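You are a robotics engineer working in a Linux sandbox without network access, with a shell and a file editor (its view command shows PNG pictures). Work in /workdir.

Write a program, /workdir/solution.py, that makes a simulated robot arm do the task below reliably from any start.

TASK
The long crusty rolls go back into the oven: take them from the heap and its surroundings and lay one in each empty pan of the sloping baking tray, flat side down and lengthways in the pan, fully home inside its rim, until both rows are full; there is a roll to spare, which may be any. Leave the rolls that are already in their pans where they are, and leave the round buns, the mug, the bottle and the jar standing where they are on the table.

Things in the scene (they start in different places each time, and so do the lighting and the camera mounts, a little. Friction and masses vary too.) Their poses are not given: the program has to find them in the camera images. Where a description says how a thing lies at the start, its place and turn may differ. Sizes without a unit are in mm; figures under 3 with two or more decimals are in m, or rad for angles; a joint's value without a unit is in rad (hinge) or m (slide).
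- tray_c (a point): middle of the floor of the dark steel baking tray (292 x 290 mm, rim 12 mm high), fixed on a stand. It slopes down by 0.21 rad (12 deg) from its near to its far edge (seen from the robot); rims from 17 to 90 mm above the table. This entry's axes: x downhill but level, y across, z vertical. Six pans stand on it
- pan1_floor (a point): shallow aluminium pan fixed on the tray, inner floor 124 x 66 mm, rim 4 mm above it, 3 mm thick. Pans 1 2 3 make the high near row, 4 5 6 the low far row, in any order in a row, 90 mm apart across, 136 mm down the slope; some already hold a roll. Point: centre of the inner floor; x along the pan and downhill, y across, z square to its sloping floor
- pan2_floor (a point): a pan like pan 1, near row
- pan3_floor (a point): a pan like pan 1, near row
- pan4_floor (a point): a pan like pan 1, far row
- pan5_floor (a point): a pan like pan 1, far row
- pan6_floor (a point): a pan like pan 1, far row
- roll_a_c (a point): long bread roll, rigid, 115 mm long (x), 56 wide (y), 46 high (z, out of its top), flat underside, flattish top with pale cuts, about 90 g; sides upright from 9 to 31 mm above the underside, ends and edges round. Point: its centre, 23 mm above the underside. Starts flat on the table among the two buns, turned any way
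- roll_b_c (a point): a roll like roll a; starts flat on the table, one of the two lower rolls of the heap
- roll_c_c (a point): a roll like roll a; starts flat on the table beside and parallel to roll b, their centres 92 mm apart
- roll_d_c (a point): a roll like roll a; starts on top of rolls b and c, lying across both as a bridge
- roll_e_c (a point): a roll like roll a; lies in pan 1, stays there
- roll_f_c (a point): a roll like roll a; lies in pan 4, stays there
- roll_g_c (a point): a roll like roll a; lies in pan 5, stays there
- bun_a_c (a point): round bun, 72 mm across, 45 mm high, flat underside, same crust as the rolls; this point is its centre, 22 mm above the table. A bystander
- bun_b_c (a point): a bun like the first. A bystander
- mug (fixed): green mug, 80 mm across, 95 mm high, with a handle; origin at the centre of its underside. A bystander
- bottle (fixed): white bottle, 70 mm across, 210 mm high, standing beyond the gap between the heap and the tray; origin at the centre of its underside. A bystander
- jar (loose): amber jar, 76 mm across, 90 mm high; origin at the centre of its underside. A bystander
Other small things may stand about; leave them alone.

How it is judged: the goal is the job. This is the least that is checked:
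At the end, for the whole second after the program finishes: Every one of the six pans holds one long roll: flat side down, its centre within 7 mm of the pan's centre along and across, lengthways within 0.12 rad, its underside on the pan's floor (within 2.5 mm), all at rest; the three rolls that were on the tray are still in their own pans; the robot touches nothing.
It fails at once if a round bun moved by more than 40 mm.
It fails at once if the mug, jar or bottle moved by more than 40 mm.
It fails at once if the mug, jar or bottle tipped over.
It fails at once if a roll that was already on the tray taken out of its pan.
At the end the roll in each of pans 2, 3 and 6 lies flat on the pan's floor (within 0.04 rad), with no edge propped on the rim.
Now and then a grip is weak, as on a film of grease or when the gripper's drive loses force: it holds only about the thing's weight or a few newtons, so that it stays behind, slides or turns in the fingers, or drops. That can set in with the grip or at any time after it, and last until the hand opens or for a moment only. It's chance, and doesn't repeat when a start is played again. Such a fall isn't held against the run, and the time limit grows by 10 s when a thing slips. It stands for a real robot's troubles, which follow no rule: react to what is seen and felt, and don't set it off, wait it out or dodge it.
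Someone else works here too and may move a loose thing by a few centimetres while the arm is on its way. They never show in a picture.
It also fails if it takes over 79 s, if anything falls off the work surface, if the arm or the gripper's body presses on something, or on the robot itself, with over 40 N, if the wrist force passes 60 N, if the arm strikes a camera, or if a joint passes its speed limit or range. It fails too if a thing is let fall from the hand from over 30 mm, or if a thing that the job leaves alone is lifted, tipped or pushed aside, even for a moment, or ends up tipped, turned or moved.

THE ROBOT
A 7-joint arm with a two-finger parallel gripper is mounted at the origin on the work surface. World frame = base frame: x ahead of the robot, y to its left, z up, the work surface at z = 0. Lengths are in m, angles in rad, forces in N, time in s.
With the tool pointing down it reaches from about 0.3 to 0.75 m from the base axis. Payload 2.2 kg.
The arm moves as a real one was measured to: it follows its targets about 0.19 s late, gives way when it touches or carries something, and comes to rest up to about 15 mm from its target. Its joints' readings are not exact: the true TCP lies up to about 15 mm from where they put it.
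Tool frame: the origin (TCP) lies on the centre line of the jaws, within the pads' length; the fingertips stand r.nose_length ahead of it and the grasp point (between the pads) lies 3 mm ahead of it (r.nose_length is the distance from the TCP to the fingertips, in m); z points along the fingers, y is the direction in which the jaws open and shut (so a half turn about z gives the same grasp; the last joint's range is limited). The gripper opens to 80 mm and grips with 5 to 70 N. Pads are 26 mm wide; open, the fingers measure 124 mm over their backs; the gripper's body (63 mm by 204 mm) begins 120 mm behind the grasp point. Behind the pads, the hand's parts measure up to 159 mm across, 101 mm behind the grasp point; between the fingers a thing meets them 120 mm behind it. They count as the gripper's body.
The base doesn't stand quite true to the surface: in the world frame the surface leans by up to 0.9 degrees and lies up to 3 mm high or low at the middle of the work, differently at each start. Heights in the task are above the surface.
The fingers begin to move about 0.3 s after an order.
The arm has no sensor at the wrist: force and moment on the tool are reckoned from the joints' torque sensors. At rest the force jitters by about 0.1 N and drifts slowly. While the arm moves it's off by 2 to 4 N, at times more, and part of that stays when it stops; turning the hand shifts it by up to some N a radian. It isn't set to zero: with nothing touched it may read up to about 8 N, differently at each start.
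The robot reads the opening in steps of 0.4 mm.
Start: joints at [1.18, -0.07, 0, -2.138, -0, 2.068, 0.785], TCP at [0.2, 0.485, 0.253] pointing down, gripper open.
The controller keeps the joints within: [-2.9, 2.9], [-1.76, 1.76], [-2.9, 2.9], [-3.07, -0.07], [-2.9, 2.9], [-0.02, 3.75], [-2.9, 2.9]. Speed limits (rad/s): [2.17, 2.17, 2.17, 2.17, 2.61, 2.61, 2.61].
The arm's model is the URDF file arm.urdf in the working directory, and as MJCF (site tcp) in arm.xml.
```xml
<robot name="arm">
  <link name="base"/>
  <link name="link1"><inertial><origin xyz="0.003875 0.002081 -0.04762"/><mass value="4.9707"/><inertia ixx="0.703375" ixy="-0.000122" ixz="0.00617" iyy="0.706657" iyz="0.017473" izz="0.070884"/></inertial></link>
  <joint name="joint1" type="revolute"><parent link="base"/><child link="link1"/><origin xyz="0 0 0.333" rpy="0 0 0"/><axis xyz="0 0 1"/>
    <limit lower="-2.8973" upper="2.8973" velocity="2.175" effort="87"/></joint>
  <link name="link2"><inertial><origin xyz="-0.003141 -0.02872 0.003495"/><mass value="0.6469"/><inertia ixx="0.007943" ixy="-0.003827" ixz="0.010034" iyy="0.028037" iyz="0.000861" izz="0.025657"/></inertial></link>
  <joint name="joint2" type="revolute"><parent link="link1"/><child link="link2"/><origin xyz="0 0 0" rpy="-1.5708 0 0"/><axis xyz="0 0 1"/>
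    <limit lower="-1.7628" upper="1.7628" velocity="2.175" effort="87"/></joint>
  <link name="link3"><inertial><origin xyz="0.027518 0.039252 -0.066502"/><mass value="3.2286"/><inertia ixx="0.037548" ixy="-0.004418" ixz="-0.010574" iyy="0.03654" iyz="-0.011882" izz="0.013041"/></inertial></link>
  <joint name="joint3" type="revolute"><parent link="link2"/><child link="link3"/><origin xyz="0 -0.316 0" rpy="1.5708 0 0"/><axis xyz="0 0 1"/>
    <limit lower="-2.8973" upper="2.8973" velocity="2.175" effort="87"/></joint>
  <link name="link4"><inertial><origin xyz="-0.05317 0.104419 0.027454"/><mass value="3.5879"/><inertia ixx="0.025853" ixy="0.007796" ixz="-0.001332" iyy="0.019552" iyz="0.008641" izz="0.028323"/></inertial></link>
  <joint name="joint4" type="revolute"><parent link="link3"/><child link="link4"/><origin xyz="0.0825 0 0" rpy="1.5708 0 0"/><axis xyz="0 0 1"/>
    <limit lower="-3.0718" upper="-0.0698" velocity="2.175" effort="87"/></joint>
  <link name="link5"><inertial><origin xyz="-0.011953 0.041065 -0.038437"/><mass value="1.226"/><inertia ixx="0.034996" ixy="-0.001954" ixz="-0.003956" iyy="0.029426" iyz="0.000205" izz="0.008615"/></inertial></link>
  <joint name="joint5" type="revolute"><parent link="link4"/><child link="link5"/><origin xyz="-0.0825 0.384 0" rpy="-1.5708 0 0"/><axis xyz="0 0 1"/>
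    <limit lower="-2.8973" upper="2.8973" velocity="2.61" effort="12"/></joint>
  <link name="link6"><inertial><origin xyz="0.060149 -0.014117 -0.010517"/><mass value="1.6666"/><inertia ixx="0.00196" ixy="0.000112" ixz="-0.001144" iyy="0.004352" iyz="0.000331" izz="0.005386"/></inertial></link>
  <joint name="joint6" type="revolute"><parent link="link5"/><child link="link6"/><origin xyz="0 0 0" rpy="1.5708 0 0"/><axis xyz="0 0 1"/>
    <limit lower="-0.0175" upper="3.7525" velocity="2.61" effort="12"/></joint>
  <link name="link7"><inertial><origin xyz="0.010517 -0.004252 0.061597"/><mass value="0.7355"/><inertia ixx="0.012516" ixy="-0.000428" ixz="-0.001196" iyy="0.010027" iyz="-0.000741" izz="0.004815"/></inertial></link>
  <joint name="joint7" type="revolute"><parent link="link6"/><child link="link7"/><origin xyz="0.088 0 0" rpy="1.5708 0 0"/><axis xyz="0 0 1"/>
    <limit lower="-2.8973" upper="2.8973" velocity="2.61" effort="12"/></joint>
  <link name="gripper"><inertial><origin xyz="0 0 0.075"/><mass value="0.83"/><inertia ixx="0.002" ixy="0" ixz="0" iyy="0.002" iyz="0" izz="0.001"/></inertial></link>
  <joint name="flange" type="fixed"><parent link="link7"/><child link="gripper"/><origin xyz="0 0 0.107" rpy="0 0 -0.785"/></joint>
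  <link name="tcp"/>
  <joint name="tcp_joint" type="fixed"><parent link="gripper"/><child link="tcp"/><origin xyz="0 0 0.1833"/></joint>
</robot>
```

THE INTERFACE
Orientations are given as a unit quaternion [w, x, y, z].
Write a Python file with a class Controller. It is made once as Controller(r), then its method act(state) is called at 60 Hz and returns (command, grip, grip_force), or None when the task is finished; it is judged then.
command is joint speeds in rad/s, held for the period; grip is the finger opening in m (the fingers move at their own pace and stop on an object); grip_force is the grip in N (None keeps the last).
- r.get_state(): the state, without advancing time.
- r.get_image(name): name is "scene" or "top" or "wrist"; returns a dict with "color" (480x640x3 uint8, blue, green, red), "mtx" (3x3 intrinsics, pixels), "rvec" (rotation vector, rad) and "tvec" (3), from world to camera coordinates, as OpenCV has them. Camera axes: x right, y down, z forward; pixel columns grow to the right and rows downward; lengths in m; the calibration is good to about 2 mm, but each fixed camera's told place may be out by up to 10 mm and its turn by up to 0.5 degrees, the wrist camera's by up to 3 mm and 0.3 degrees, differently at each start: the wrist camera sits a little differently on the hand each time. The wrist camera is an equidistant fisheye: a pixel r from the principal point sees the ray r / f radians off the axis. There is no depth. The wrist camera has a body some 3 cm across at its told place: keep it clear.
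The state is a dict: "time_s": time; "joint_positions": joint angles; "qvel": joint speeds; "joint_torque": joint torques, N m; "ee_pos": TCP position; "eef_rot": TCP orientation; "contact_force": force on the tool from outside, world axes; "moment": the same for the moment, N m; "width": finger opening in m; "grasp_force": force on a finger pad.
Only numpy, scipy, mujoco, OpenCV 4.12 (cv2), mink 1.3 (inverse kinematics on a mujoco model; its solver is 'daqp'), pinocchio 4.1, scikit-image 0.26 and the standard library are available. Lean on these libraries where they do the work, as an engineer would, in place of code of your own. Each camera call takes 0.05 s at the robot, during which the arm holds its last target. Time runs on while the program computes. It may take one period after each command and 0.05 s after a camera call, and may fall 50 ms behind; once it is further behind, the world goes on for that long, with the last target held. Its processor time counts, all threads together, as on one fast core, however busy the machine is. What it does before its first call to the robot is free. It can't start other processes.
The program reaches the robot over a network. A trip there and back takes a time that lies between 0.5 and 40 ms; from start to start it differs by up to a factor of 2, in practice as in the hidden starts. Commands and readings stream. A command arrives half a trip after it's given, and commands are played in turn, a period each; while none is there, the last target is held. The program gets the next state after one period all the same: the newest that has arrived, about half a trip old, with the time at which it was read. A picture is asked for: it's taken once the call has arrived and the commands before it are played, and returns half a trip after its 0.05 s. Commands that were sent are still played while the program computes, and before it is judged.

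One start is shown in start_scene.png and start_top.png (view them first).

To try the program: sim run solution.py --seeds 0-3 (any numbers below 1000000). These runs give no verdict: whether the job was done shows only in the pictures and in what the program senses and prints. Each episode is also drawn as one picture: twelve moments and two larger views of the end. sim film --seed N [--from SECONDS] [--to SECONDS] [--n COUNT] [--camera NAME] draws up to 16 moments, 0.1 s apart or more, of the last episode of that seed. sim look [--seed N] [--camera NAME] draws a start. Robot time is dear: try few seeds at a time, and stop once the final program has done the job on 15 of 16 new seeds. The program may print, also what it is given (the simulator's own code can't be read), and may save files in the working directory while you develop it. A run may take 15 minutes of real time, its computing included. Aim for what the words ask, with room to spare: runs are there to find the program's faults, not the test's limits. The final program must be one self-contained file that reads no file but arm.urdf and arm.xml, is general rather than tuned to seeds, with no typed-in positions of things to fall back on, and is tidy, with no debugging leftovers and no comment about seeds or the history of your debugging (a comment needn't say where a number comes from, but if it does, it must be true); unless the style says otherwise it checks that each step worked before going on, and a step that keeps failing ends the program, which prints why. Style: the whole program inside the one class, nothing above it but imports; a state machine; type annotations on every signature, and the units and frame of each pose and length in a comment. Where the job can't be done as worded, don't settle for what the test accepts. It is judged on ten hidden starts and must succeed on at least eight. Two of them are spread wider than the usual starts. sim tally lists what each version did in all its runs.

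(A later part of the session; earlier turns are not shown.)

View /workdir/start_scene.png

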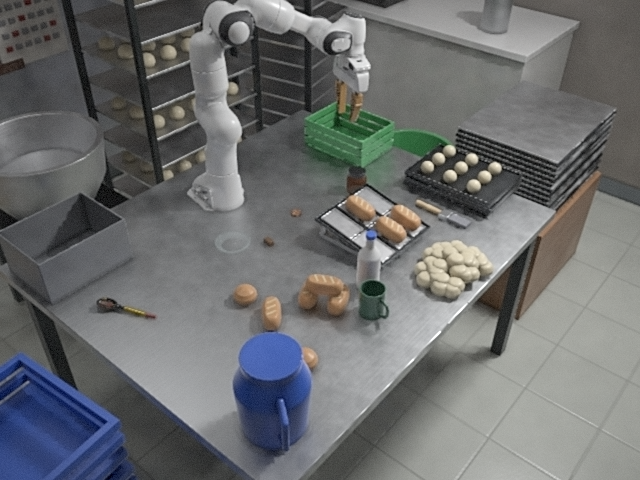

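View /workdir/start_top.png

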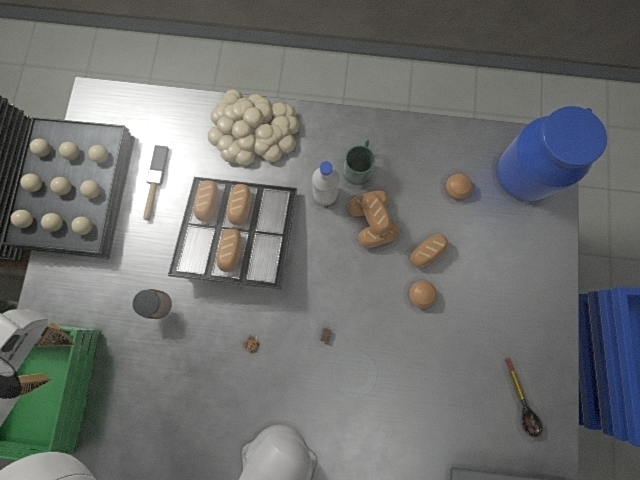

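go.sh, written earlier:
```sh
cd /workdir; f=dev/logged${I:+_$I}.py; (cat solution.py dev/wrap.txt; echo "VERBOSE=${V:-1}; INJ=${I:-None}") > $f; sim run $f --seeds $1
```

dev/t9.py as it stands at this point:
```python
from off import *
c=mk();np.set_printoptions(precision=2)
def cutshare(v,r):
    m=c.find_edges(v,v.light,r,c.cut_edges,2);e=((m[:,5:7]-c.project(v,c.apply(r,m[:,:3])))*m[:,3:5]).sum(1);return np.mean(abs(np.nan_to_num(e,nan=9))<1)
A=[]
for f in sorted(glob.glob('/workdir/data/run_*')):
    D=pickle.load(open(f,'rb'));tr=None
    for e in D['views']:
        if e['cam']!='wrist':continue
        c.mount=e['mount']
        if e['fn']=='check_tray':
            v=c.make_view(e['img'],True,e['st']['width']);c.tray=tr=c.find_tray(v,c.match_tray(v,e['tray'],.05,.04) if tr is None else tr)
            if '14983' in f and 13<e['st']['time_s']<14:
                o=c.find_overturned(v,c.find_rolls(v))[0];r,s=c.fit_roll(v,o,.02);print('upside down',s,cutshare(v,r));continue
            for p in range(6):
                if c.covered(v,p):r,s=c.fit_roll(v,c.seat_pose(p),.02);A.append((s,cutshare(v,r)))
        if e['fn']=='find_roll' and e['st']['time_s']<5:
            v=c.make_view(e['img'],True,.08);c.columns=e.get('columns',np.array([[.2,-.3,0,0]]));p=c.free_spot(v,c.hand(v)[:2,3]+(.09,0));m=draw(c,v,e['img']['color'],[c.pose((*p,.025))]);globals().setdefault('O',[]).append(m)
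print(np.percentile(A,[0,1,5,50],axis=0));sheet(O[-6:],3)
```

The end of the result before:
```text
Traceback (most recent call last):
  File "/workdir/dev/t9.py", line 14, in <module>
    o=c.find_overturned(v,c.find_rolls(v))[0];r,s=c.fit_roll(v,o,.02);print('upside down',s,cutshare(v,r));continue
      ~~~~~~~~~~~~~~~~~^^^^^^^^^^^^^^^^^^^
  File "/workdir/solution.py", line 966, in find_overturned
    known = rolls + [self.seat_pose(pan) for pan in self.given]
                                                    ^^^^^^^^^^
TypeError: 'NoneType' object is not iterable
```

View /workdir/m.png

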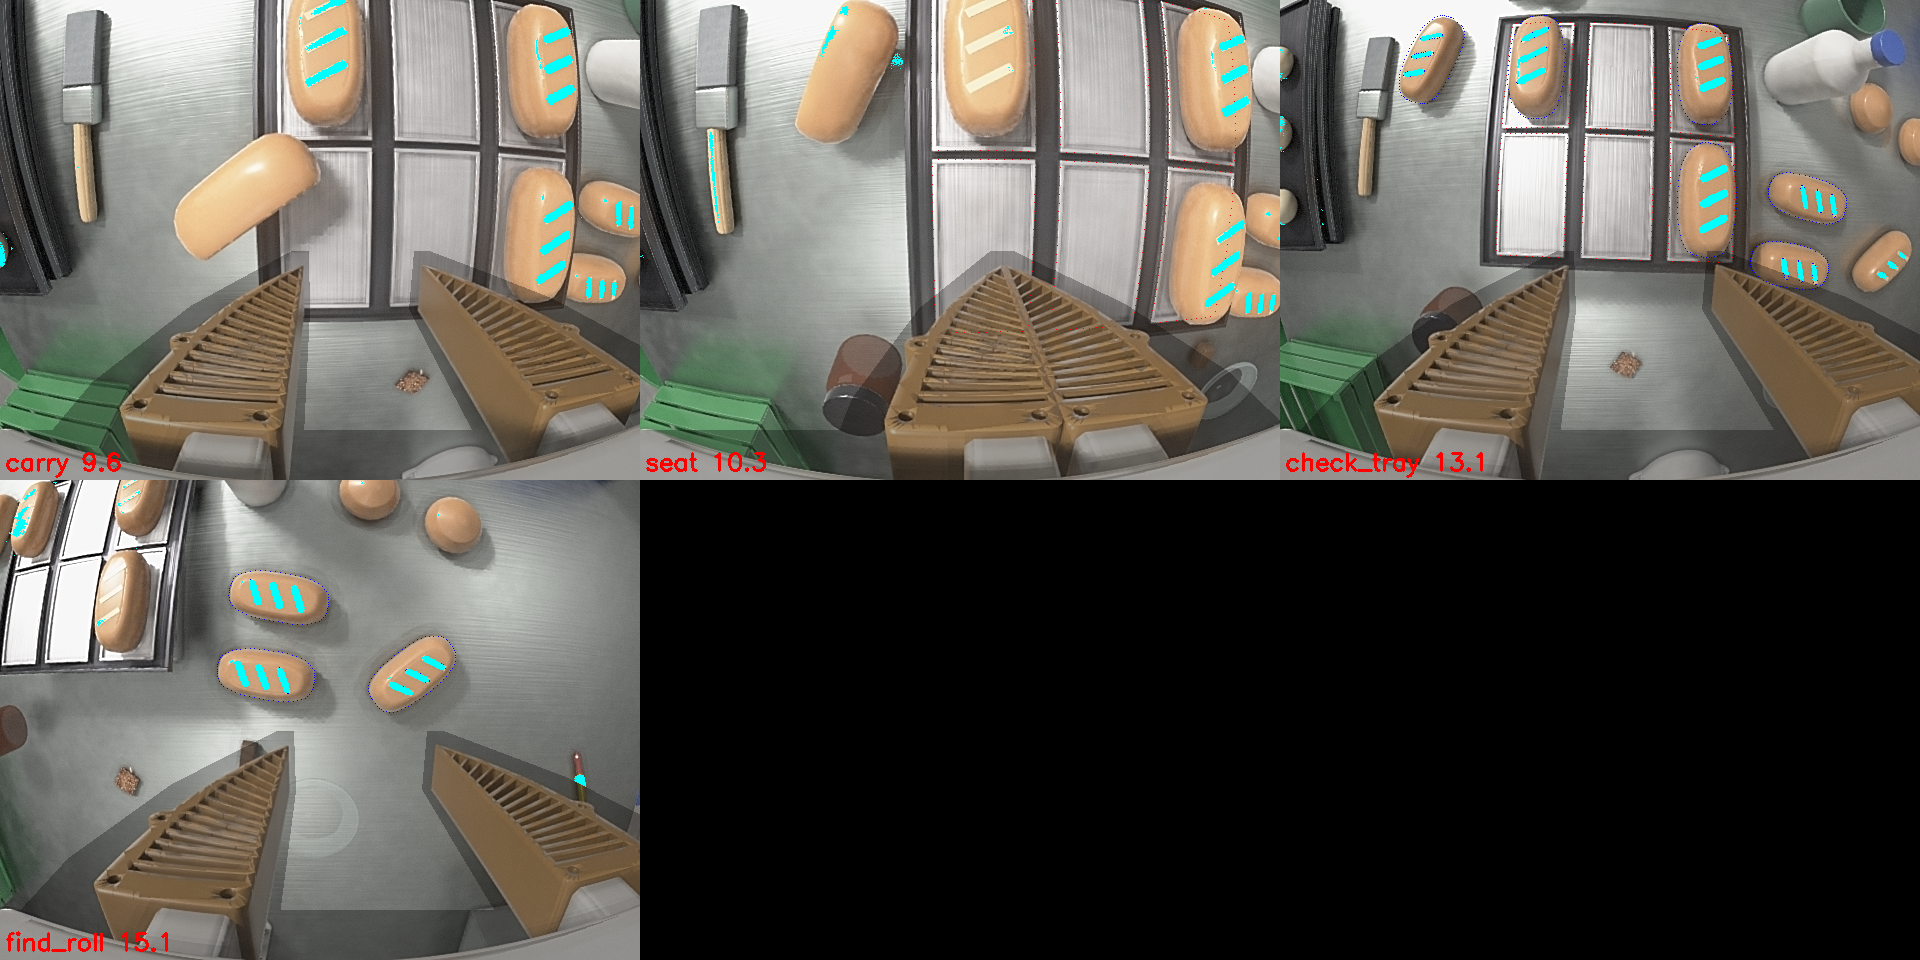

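```bash
cd /workdir; sed -i "s/c.mount=e\['mount'\]/c.mount=e['mount'];c.given=e['given']/" dev/t9.py; OMP_NUM_THREADS=1 python dev/t9.py
```

View /workdir/m.png

```text
upside down 0.0 0.0
[[0.37 0.6 ]
 [0.94 0.93]
 [0.96 0.97]
 [0.99 1.  ]]
```

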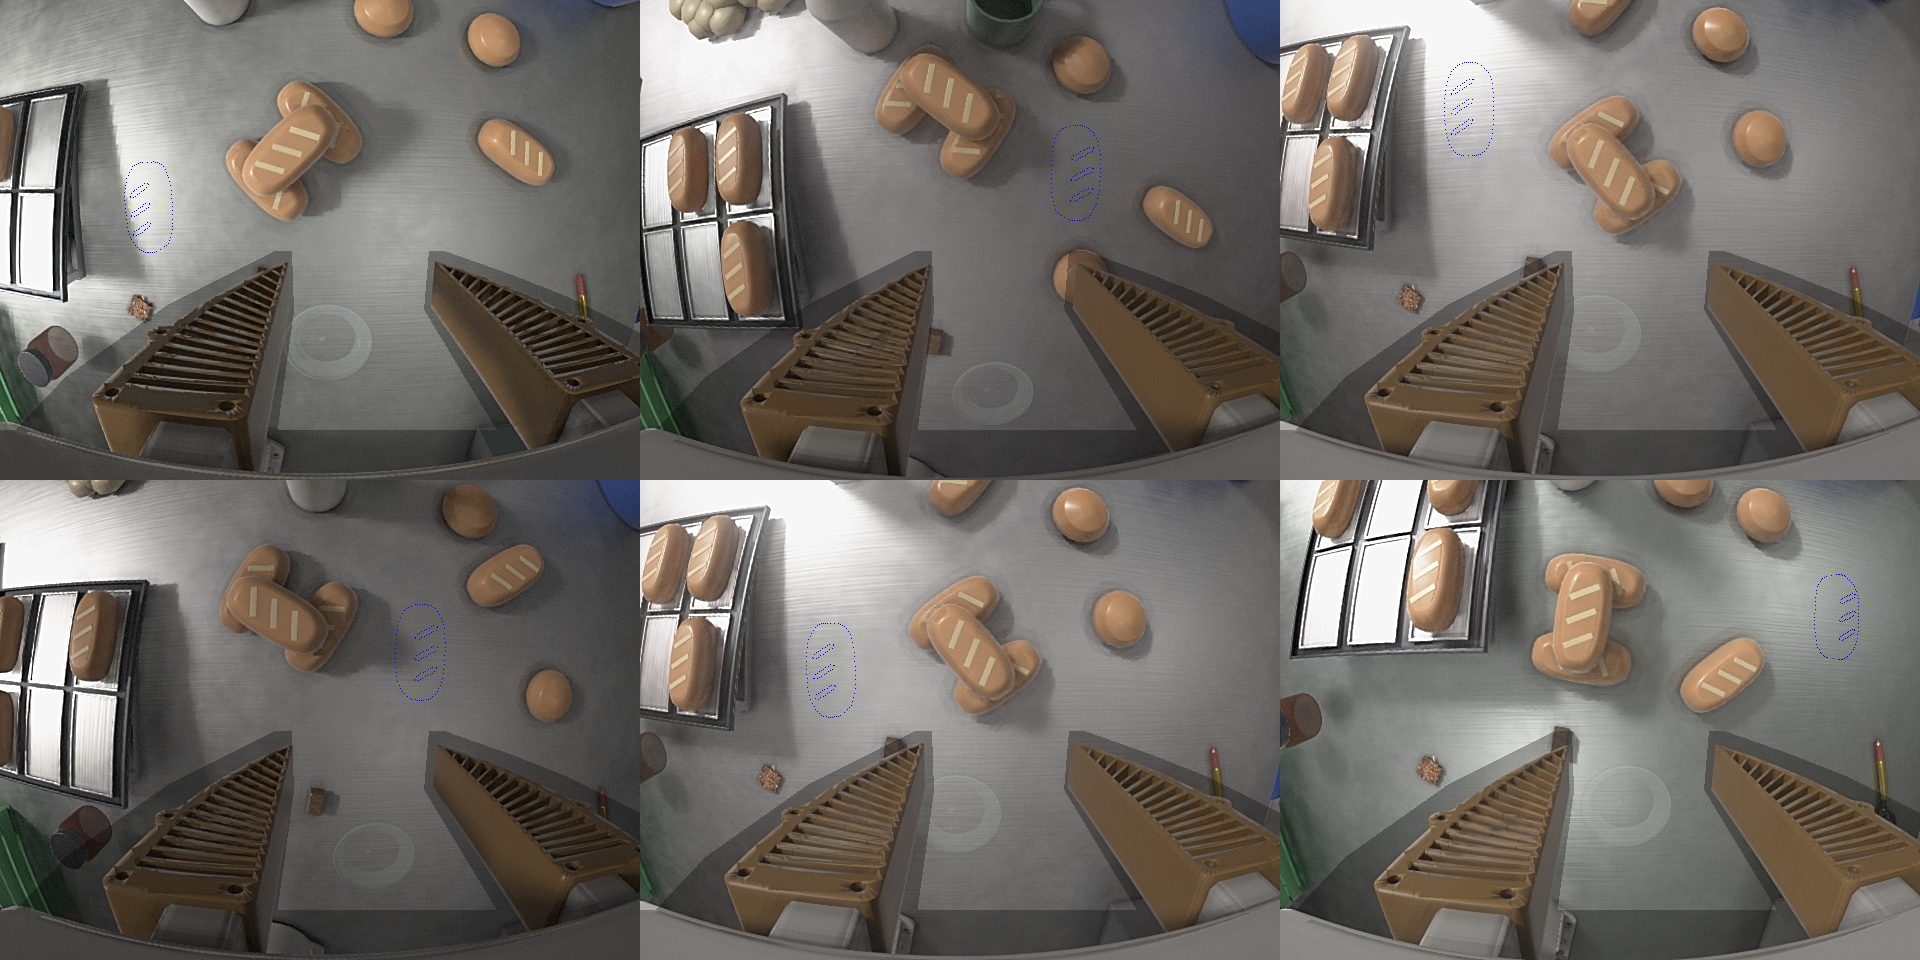

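```bash
cd /workdir; sed -n 1,640p solution.py | cut -c1-170 | sed -n 55,400p; awk 'length>120{print FILENAME": "FNR": "length}' solution.py
```

```bash
cd /workdir; V=0 sh dev/go.sh 17-24 | grep -v drawn
```

```text
        fisheye: bool
        hsv: np.ndarray
        red: np.ndarray         # red channel: crust and pans are both light in it
        light: np.ndarray       # green channel, NaN where the hand hides the scene
        warmth: np.ndarray      # red minus blue, NaN where the hand hides the scene
        crust: np.ndarray       # mask of bread, cuts included
        cuts: np.ndarray        # how much each pixel looks like a pale cut, 0 to 1

    Steps = Generator[np.ndarray, None, Any]

    PERIOD = 1 / 60             # s
    MAX_TRIES = 4               # the same trouble this often ends the program

    # Roll, in the roll frame (m): superelliptic layers of (z, half length, half width).
    ROLL_LAYERS = ((-0.023, 0.0500, 0.0220), (-0.020, 0.0548, 0.0257), (-0.014, 0.0575, 0.0280),
                   (0.008, 0.0575, 0.0280), (0.015, 0.0530, 0.0262), (0.020, 0.0485, 0.0238),
                   (0.023, 0.0420, 0.0170))
    ROLL_EXPONENT = 2.75
    ROLL_HALF = np.array([0.0575, 0.028, 0.023])
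    CUT_SPACING, CUT_LENGTH, CUT_WIDTH, CUT_Z = 0.024, 0.030, 0.0058, 0.024
    CUT_ANGLE = -1.07           # rad about the roll's z
    CELL = 0.0025               # m per cell of the pictures in which the cuts are matched
    FRINGE = 1.4                # px by which the crust's colour stops short of the silhouette

    # Tray: sizes and pan centres in the tray frame (m), height above the table (m), slope (rad).
    TRAY_HALF = np.array([0.146, 0.145])
    PAN_HALF = np.array([0.065, 0.036])     # over the rim
    PAN_RIM = 0.004
    PANS = np.array(list(product((-0.068, 0.068), (-0.09, 0.0, 0.09))))
    TRAY_HEIGHT, TRAY_SLOPE = 0.060, 0.21
    BOTTLE_RADIUS, BOTTLE_HEIGHT = 0.035, 0.21      # m
    SURVEY_ERROR = 0.012        # m, allowed for the fixed camera's error in placing tall things
    JUG_HEIGHT = 0.35           # m, allowed for the big blue jug at the table's corner

    # Handling.
    GRIP_FORCE = 35.0           # N
    TIP_HEIGHT = 0.010          # m, fingertips above a held roll's underside: clear of a pan's rim
    WIDE, NARROW = 0.078, 0.067     # m, finger openings
    LOOK_HEIGHT = 0.30          # m, world z of the TCP for an overview
    LOOK_SETBACK = 0.09         # m, world x from the TCP to the middle of that overview
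    CARRY_HEIGHT = 0.095        # m above the tray's centre: clear of its rolls, the heap, mug and jar
    HOVER = 0.055               # m, above a grasp or a seat, along the roll's z
    DOWN = np.diag([1.0, -1.0, -1.0, 1.0])      # pose of the tool pointing down

    # The arm's own impedance and friction, fitted to its recorded motion: Cartesian terms at the
    # flange in world axes (N/m, N m/rad, and per speed), then joint terms (N m/rad, N m s/rad, N m).
    FLANGE_STIFFNESS = np.array([400.0, 400, 400, 15, 15, 15])
    FLANGE_DAMPING = np.array([37.0, 37, 37, 2, 2, 2])
    JOINT_STIFFNESS = np.array([40.0, 30, 50, 25, 35, 25, 10])
    JOINT_DAMPING = np.array([5.6, 6.6, 6.0, 5.9, 4.0, 2.4, 1.2])
    JOINT_FRICTION = np.array([0.74, 0.76, 0.68, 0.61, 0.72, 0.66, 0.26])
    DELAY = 5                   # periods from a command until the readings show it
    PLAN_SPEED, COMMAND_SPEED = 1.4, 2.1    # rad/s, caps on planned and on commanded joint speeds

    def __init__(self, r: Any) -> None:
        self.robot = r
        self.model = mujoco.MjModel.from_xml_path("arm.xml")
        self.data = mujoco.MjData(self.model)
        self.configuration = mink.Configuration(self.model)
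        self.tcp_task = mink.FrameTask("tcp", "site", position_cost=1.0, orientation_cost=0.3)
        self.elbow_task = mink.PostureTask(self.model, cost=np.array([0, 0, 0.05, 0, 0, 0, 0]))
        self.elbow_task.set_target(np.zeros(7))
        self.limits = [mink.ConfigurationLimit(self.model, min_distance_from_limits=0.08)]

        # Shapes (m): the roll's surface and cut edges in the roll frame, pan rims in the tray frame.
        angle = np.linspace(0, 2 * np.pi, 64, endpoint=False)
        ring = np.c_[np.cos(angle), np.sin(angle)]
        ring /= np.linalg.norm(ring, self.ROLL_EXPONENT, axis=1, keepdims=True)
        self.roll_shape = np.vstack([np.c_[ring * (a, b), np.full(64, z)] for z, a, b in self.ROLL_LAYERS])
        self.cut_edges = np.hstack([
            self.rectangle(self.pose((k * self.CUT_SPACING, 0, self.CUT_Z), yaw=self.CUT_ANGLE),
                           (self.CUT_LENGTH / 2, self.CUT_WIDTH / 2), (8, 2)) for k in (-1, 0, 1)])
        self.cut_templates = [self.cut_template(yaw) for yaw in np.linspace(0, np.pi, 28, endpoint=False)]
        self.pan_edges = np.hstack([self.rectangle(self.pose((*pan, self.PAN_RIM)), self.PAN_HALF, (20, 12))
                                    for pan in self.PANS])

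        # Servo.
        self.state: dict[str, Any] = {}
        self.reference: deque[np.ndarray] = deque(maxlen=self.DELAY + 1)    # wanted joint angles, rad
        self.target = np.zeros(7)       # joint target as the robot has summed it, rad
        self.friction = np.zeros(7)     # share of each joint's friction being pushed against
        self.trim = np.zeros(7)         # integral term, rad
        self.opening = self.WIDE        # m

        # What is known of the scene and of the roll being handled.
        self.mount = np.eye(4)          # pose of the wrist camera in the tool frame
        self.tray = np.eye(4)           # pose
        self.columns = np.zeros((0, 4))     # tall things, m: world xy less the tray's, radius, height
        self.given: Optional[set[int]] = None   # pans that were full at the start
        self.empty: list[int] = []      # pans still to fill
        self.pan = 0                    # pan being filled
        self.places: list[np.ndarray] = []      # m, world xy: where to look for a roll
        self.roll = np.eye(4)           # pose of the chosen roll where it lies
        self.upright = True             # whether it lies on its flat side
        self.planned = np.eye(4)        # its pose in the tool frame, as planned for the grasp
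        self.held = np.eye(4)           # the same, as last seen
        self.misses: list[np.ndarray] = []      # m, world: where a roll could not be taken
        self.spare_spot = np.zeros(2)   # m, world xy of a free place on the table
        self.troubles: Counter[str] = Counter()
        self.machine = self.run()

    def act(self, state: dict[str, Any]) -> Optional[tuple[np.ndarray, float, float]]:
        self.state = state
        speeds = next(self.machine, None)
        return None if speeds is None else (speeds, self.opening, self.GRIP_FORCE)

    # ---------------------------------------------------------------- state machine

    def run(self) -> Steps:
        self.target = np.array(self.state["joint_positions"])
        self.reference.extend([self.target.copy()] * (self.DELAY + 1))
        state = self.State.SURVEY
        while state not in (self.State.DONE, self.State.FAILED):
            try:
                state = yield from getattr(self, state.name.lower())()
            except self.Unable as why:
                print(f"Gave up in {state.name}: {why}")
                state = self.State.FAILED
        yield from self.wait(0.2)

    def retry(self, trouble: str, state: State) -> State:
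        """Counts a trouble and passes on the state that deals with it, unless it keeps coming."""
        self.troubles[trouble] += 1
        if self.troubles[trouble] >= self.MAX_TRIES:
            raise self.Unable(f"{trouble}, {self.MAX_TRIES} times")
        print(f"{self.state['time_s']:.1f} s: {trouble}")
        return state

    def survey(self) -> Steps:
        yield from self.wait(self.PERIOD)
        image = self.robot.get_image("wrist")
        self.mount = np.linalg.inv(self.extrinsic(image) @ self.tool(self.state["joint_positions"]))
        top = self.look("top")
        middle = self.pose((0.5, 0, self.TRAY_HEIGHT), pitch=self.TRAY_SLOPE)   # of the arm's reach
        tray = self.find_tray(top, self.match_tray(top, middle, 0.4, 0.7))
        if tray is None:
            return self.retry("the top camera shows no tray", self.State.SURVEY)
        bottle = self.find_bottle(top, tray)
        if bottle is None:
            bottle = self.find_bottle(self.look("scene"), tray)
        if bottle is None:
            return self.retry("the bottle is not to be seen", self.State.SURVEY)
        # Kept relative to the tray, so that its exact pose corrects the fixed camera's error.
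        self.columns = np.array([(*bottle, self.BOTTLE_RADIUS, self.BOTTLE_HEIGHT)]
                                + [(*point, 0, self.JUG_HEIGHT) for point in self.find_jug(top)])
        self.columns[:, :2] -= tray[:2, 3]
        self.columns[:, 2] += self.SURVEY_ERROR
        self.tray = tray
        return self.State.CHECK_TRAY

    def check_tray(self) -> Steps:
        self.opening, self.held = self.WIDE, self.planned
        yield from self.travel(self.overview(self.tray[:2, 3]))
        view = self.look("wrist")
        guess = self.match_tray(view, self.tray, 0.05, 0.04) if self.given is None else self.tray
        tray = self.find_tray(view, guess)
        if tray is None:
            return self.retry("the wrist camera shows no tray", self.State.CHECK_TRAY)
        self.tray = tray
        if self.given is None:
            self.given = {pan for pan in range(6) if self.covered(view, pan)}
        rolls = self.find_rolls(view)
        rolls += self.find_rolls_in_pans(view, rolls)
        full, astray = set(self.given), []
        for roll in (roll for roll in rolls if self.over_tray(roll[:3, 3])):
            pan = self.nearest_pan(roll)
            if self.is_home(view, roll, pan):
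                full.add(pan)
            elif pan not in self.given or self.distance(roll, self.seat_pose(pan)) > 0.025:
                astray.append(roll)
        if 6 - len(full) < len(self.empty):
            self.troubles.clear()
        # The pans farthest from the bread come first, so that fewer rolls are carried over full ones.
        self.empty = sorted(set(range(6)) - full, key=lambda pan: -self.seat_pose(pan)[1, 3])
        if not self.empty:
            print(f"All six pans are full after {self.state['time_s']:.1f} s")
            return self.State.DONE
        overturned = self.find_overturned(view, rolls)
        for roll in sorted(astray + overturned, key=lambda roll: -roll[2, 3]):
            self.pan = self.nearest_pan(roll, self.empty)
            self.upright = any(roll is other for other in astray)
            in_the_way = self.distance(roll, self.seat_pose(self.pan)) < 0.1
            if self.choose_grasp(view, [roll], rolls + overturned) > (-0.02 if in_the_way else 0):
                return self.retry("a roll lies astray on the tray", self.State.APPROACH)
        clear = [pan for pan in self.empty if not self.covered(view, pan)]
        if not clear:
            return self.retry("a roll that can't be grasped blocks a pan", self.State.CHECK_TRAY)
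        self.pan, self.upright = clear[0], True
        self.places = (self.bread_places(self.look("top"))
                       + [roll[:2, 3] for roll in rolls if not self.over_tray(roll[:3, 3])])
        return self.State.FIND_ROLL

    def find_roll(self) -> Steps:
        self.opening = self.WIDE
        for looks, place in enumerate(self.places):
            yield from self.travel(self.overview(place))
            view = self.look("wrist")
            rolls = self.find_rolls(view)
            free = [roll for roll in rolls if not self.over_tray(roll[:3, 3])
                    and not any(self.lies_on(other, roll) for other in rolls)]
            # The room is reckoned generously, so a tighter grasp will do if other views show no better.
            if self.choose_grasp(view, free, rolls) > max(-0.003 - 0.006 * looks, -0.015):
                self.spare_spot = self.free_spot(view, place)
                return self.State.APPROACH
        return self.retry("no roll can be grasped on the table", self.State.CHECK_TRAY)

    def approach(self) -> Steps:
        self.held = self.planned
        yield from self.travel(self.holding(self.roll, self.HOVER))
        for _ in range(3):
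            roll = self.find_again(self.look("wrist"), self.roll)
            if roll is None:
                break
            shift, turn = self.offset(self.roll, roll)
            self.roll = roll
            if np.linalg.norm(shift[:2]) < 0.008 and abs(turn[2]) < 0.1:
                return self.State.GRASP
            if np.linalg.norm(shift[:2]) > 0.02:
                break       # moved so far that its surroundings need a new look
            yield from self.move([self.holding(roll, self.HOVER)])
        return self.retry("the roll is no longer where it was seen", self.start_over())

    def grasp(self) -> Steps:
        arrived = yield from self.move([self.holding(self.roll, 0.035), self.holding(self.roll)],
                                       pace=0.8, stop=self.touching())
        roll = self.find_again(self.look("wrist"), self.roll)
        if not arrived or (roll is not None and self.distance(self.roll, roll) > 0.012):
            yield from self.withdraw()
            return self.retry("the fingers did not get round the roll", self.start_over())
        self.opening = 0.0
        yield from self.wait(0.5)
        yield from self.wait(0.6, until=lambda: self.state["grasp_force"] > 0.8 * self.GRIP_FORCE)
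        yield from self.wait(0.1)
        if self.dropped() or self.state["grasp_force"] < 0.5 * self.GRIP_FORCE:
            yield from self.let_go()
            yield from self.withdraw()
            return self.retry("the grip is not firm", self.State.APPROACH)
        return self.State.LIFT

    def lift(self) -> Steps:
        firm = yield from self.move([self.holding(self.roll, 0.025)], stop=self.slipping())
        if not self.see_held(self.look("wrist")):
            yield from self.let_go()
            yield from self.withdraw()
            return self.retry("the roll stayed behind", self.start_over())
        shift, turn = self.offset(self.planned, self.held)
        if not firm or shift[2] < -0.008 or abs(turn[1]) > 0.25:
            return self.retry("the roll slipped as it was lifted", self.State.PUT_BACK)
        return self.State.CARRY if self.upright else self.State.PUT_ASIDE

    def carry(self) -> Steps:
        if (yield from self.travel(self.placing(self.HOVER), stop=self.slipping())):
            return self.State.SEAT
        if not self.see_held(self.look("wrist")):
            return self.retry("the roll fell on the way", self.State.CHECK_TRAY)
        # It is set down at whichever end of the way is nearer.
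        tool = self.tool(self.reference[-1])
        back = self.distance(tool, self.roll) < self.distance(tool, self.seat_pose(self.pan))
        return self.retry("the roll slipped on the way", self.State.PUT_BACK if back else self.State.SEAT)

    def seat(self) -> Steps:
        ready, pressed = 0.010, -0.002      # m above the seat: just over the rim; on the floor
        height = self.HOVER
        if self.distance(self.tool(self.reference[-1]), self.placing(height)) > 0.005:
            yield from self.travel(self.placing(height), stop=self.dropped)
        for _ in range(8):
            view = self.look("wrist")
            if not self.see_held(view):
                return self.retry("the roll fell near its pan", self.State.RELEASE)
            tray = self.find_tray(view, self.tray)
            if tray is not None:
                self.tray = tray
            shift, turn = self.offset(self.seat_pose(self.pan), self.hand(view) @ self.held)
            aside = np.abs(shift[:2]).max()
            lowest = shift[2] - 0.05 * abs(np.sin(turn[1]))     # m, its lower end above the floor
            if lowest < 0.003 and aside < 0.004 and abs(turn[2]) < 0.06:
                return self.State.RELEASE
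            height = pressed if height == ready and aside < 0.002 and abs(turn[2]) < 0.03 else ready
            yield from self.move([self.placing(height)], pace=0.8, stop=self.touching())
        yield from self.move([self.placing(0)], pace=0.8, stop=self.touching())
        return self.retry("the roll would not line up with its pan", self.State.RELEASE)

    def put_back(self) -> Steps:
        if self.distance(self.tool(self.reference[-1]), self.holding(self.roll)) > 0.04:
            yield from self.travel(self.holding(self.roll, 0.025), stop=self.dropped)
        if self.dropped():
            return self.retry("the roll fell on the way", self.State.RELEASE)
        yield from self.move([self.holding(self.roll, 0.001)], pace=0.8, stop=self.touching())
        yield from self.let_go()
        yield from self.withdraw()
        return self.State.APPROACH

    def put_aside(self) -> Steps:
        spot = self.pose((*self.spare_spot, self.ROLL_HALF[1]))
        if (yield from self.travel(self.holding(spot, self.HOVER), stop=self.dropped)):
            yield from self.move([self.holding(spot, -0.008)], pace=0.4, stop=self.touching())
        return self.State.RELEASE

    def release(self) -> Steps:
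        yield from self.let_go()
        yield from self.withdraw()
        return self.State.CHECK_TRAY

    def start_over(self) -> State:
        """Notes a miss, and returns the state that looks afresh at where the chosen roll lay."""
        self.misses.append(self.roll[:3, 3])
        return self.State.CHECK_TRAY if self.over_tray(self.roll[:3, 3]) else self.State.FIND_ROLL

    # ---------------------------------------------------------------- planning

    def seat_pose(self, pan: int) -> np.ndarray:
        """Pose of a roll that is home in the pan."""
        return self.tray @ self.pose((*self.PANS[pan], self.ROLL_HALF[2]))

    def nearest_pan(self, roll: np.ndarray, pans: Sequence[int] = range(6)) -> int:
        return min(pans, key=lambda pan: self.distance(roll, self.seat_pose(pan)))

    def over_tray(self, points: np.ndarray) -> np.ndarray:
        """Whether world points (m) lie within the tray's outline."""
        return np.all(np.abs(self.apply(np.linalg.inv(self.tray), points)[..., :2]) < self.TRAY_HALF, axis=-1)

    def lies_on(self, upper: np.ndarray, lower: np.ndarray) -> bool:
        gap = (upper - lower)[:3, 3]    # m, world
        return bool(gap[2] > 0.012 and np.linalg.norm(gap[:2]) < 0.085)

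    def overview(self, place: np.ndarray) -> np.ndarray:
        """Tool pose from which the wrist camera sees round a place (m, world xy) past the fingers."""
        spot = place - (self.LOOK_SETBACK, 0)
        spot *= np.clip(np.linalg.norm(spot), 0.3, 0.62) / np.linalg.norm(spot)
        return self.pose((*spot, self.LOOK_HEIGHT)) @ self.DOWN

    def holding(self, roll: np.ndarray, height: float = 0.0) -> np.ndarray:
        """Tool pose that has the held roll `height` (m, along its z) above the pose `roll`."""
        return roll @ self.pose((0, 0, height)) @ np.linalg.inv(self.held)

    def placing(self, height: float) -> np.ndarray:
        """Tool pose that has the held roll `height` (m) above its seat. If the roll has turned in the
        fingers, the hand makes up for as much of that as it has room for; the rest settles in the pan."""
        turned = self.offset(self.planned, self.held)[1][1]     # rad, about the jaws' axis
        for left in (0, turned / 2, turned):
            rise = height + 0.05 * abs(np.sin(left))
            tool = self.holding(self.seat_pose(self.pan) @ self.pose((0, 0, rise), pitch=left))
            if abs(turned - left) < 0.1 or (tool[2, 2] < -0.8 and self.hand_room(tool) > 0.01
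                                            and self.reachable(tool)):
                break
        return tool
solution.py: 625: 122
solution.py: 704: 122
solution.py: 728: 123
```

```text
seed 17: ran (46.6 s, 3.55 s of it while the program computed)
  peaks (forces smoothed over 0.04 s; joint_speed as a share of its limit): {'wrist_N': 6.37, 'joint_speed': 0.69}
  printed:
    All six pans are full after 44.5 s
    run_1799220953_20936
     end 0 [ 1.  -1.5 -2.2] [-0.7  1.6  0.2] 1.0 end 1 [-0.1 -0.4  0.1] [ 1.3  3.4 -0.2] 1.0 end 5 [ 3.   1.2 -3.8] [-0.3 -0.3 -1.2] 1.0
seed 18: ran (56.95 s, 3.73 s of it while the program computed)
  peaks (forces smoothed over 0.04 s; joint_speed as a share of its limit): {'wrist_N': 5.83, 'joint_speed': 0.64}; upsets: ['roll_a was moved 35 mm at 18.9 s']
  printed:
    20.1 s: the roll is no longer where it was seen
    26.8 s: the roll slipped as it was lifted
    All six pans are full after 54.9 s
    run_1799220953_20932
     end 0 [ 1.2 -1.5 -0.7] [ 0.2  1.  -0.2] 1.0 end 2 [ 1.3 -0.4  1.7] [-0.4  1.1 -0.6] 0.98 end 3 [ 3.5 -2.4 -4.8] [ 0.3 -1.   0.5] 1.0
    WEAK 26.525 26.7417 14
seed 19: ran (46.03 s, 3.52 s of it while the program computed)
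  peaks (forces smoothed over 0.04 s; joint_speed as a share of its limit): {'wrist_N': 6.47, 'joint_speed': 0.59}
  printed:
    All six pans are full after 44.0 s
    run_1799220953_20933
     end 1 [ 1.1 -0.4  0.3] [1.8 3.3 0.3] 0.98 end 2 [ 1.6 -0.4  1.2] [-1.4  1.6 -0.2] 0.99 end 3 [ 3.8 -3.  -5.9] [-1.1 -0.2  0.7] 1.0
seed 20: ran (45.59 s, 3.48 s of it while the program computed)
  peaks (forces smoothed over 0.04 s; joint_speed as a share of its limit): {'wrist_N': 4.11, 'joint_speed': 0.67}; upsets: ['roll_a was moved 26 mm at 5.4 s']
  printed:
    All six pans are full after 43.5 s
    run_1799220953_20935
     end 0 [ 0.6 -1.2 -2.7] [0.8 0.5 0.4] 1.0 end 2 [-0.1 -0.8  0.3] [-1.5  0.5 -0.5] 0.97 end 5 [ 1.7 -0.4 -2. ] [-0.4 -0.9 -0.5] 0.96
seed 21: ran (43.85 s, 3.52 s of it while the program computed)
  peaks (forces smoothed over 0.04 s; joint_speed as a share of its limit): {'wrist_N': 6.17, 'joint_speed': 0.67}
  printed:
    All six pans are full after 41.8 s
    run_1799221009_26943
     end 1 [ 1.2 -0.9  1.4] [0.4 0.7 0. ] 0.98 end 2 [ 0.5 -1.   2.1] [-1.4  0.7 -0.4] 0.99 end 4 [ 2.2 -0.6 -2.5] [ 0.6 -0.1  0.1] 0.98
seed 22: ran (48.49 s, 3.67 s of it while the program computed)
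  peaks (forces smoothed over 0.04 s; joint_speed as a share of its limit): {'wrist_N': 4.76, 'joint_speed': 0.65}
  printed:
    All six pans are full after 46.5 s
    run_1799221010_26946
     end 1 [ 0.4 -0.   0.9] [ 0.4  0.1 -1.6] 1.0 end 2 [ 1.  -1.  -0.1] [-1.2 -0.  -1.1] 0.99 end 4 [ 1.  -1.1 -2.8] [ 0.2 -0.  -0.2] 1.0
    WEAK 39.5333 44.0333 253
seed 23: ran (46.72 s, 3.88 s of it while the program computed)
  peaks (forces smoothed over 0.04 s; joint_speed as a share of its limit): {'wrist_N': 5.81, 'joint_speed': 0.65}; upsets: ['roll_a was moved 27 mm at 4.9 s']
  printed:
    6.1 s: the roll is no longer where it was seen
    All six pans are full after 44.7 s
    run_1799221011_26998
     end 1 [ 0.3 -0.4 -1.1] [1.7 2.4 0.1] 0.98 end 2 [ 1.9  0.4 -0.9] [-1.1  0.6  0.2] 0.99 end 3 [ 3.1 -2.4 -6.5] [-0.2 -1.3  0.9] 1.0
seed 24: ran (44.46 s, 3.38 s of it while the program computed)
  peaks (forces smoothed over 0.04 s; joint_speed as a share of its limit): {'wrist_N': 5.39, 'joint_speed': 0.67}; upsets: ['roll_a was moved 35 mm at 5.8 s']
  printed:
    All six pans are full after 42.5 s
    run_1799221020_28131
     end 1 [ 1.2 -0.6  0.8] [1.6 2.5 0.4] 0.98 end 2 [ 0.9 -1.2  0.2] [-2.1  2.   0. ] 0.98 end 5 [ 1.9  0.1 -2.5] [-1.3  0.4 -0.9] 1.0
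8 run
```

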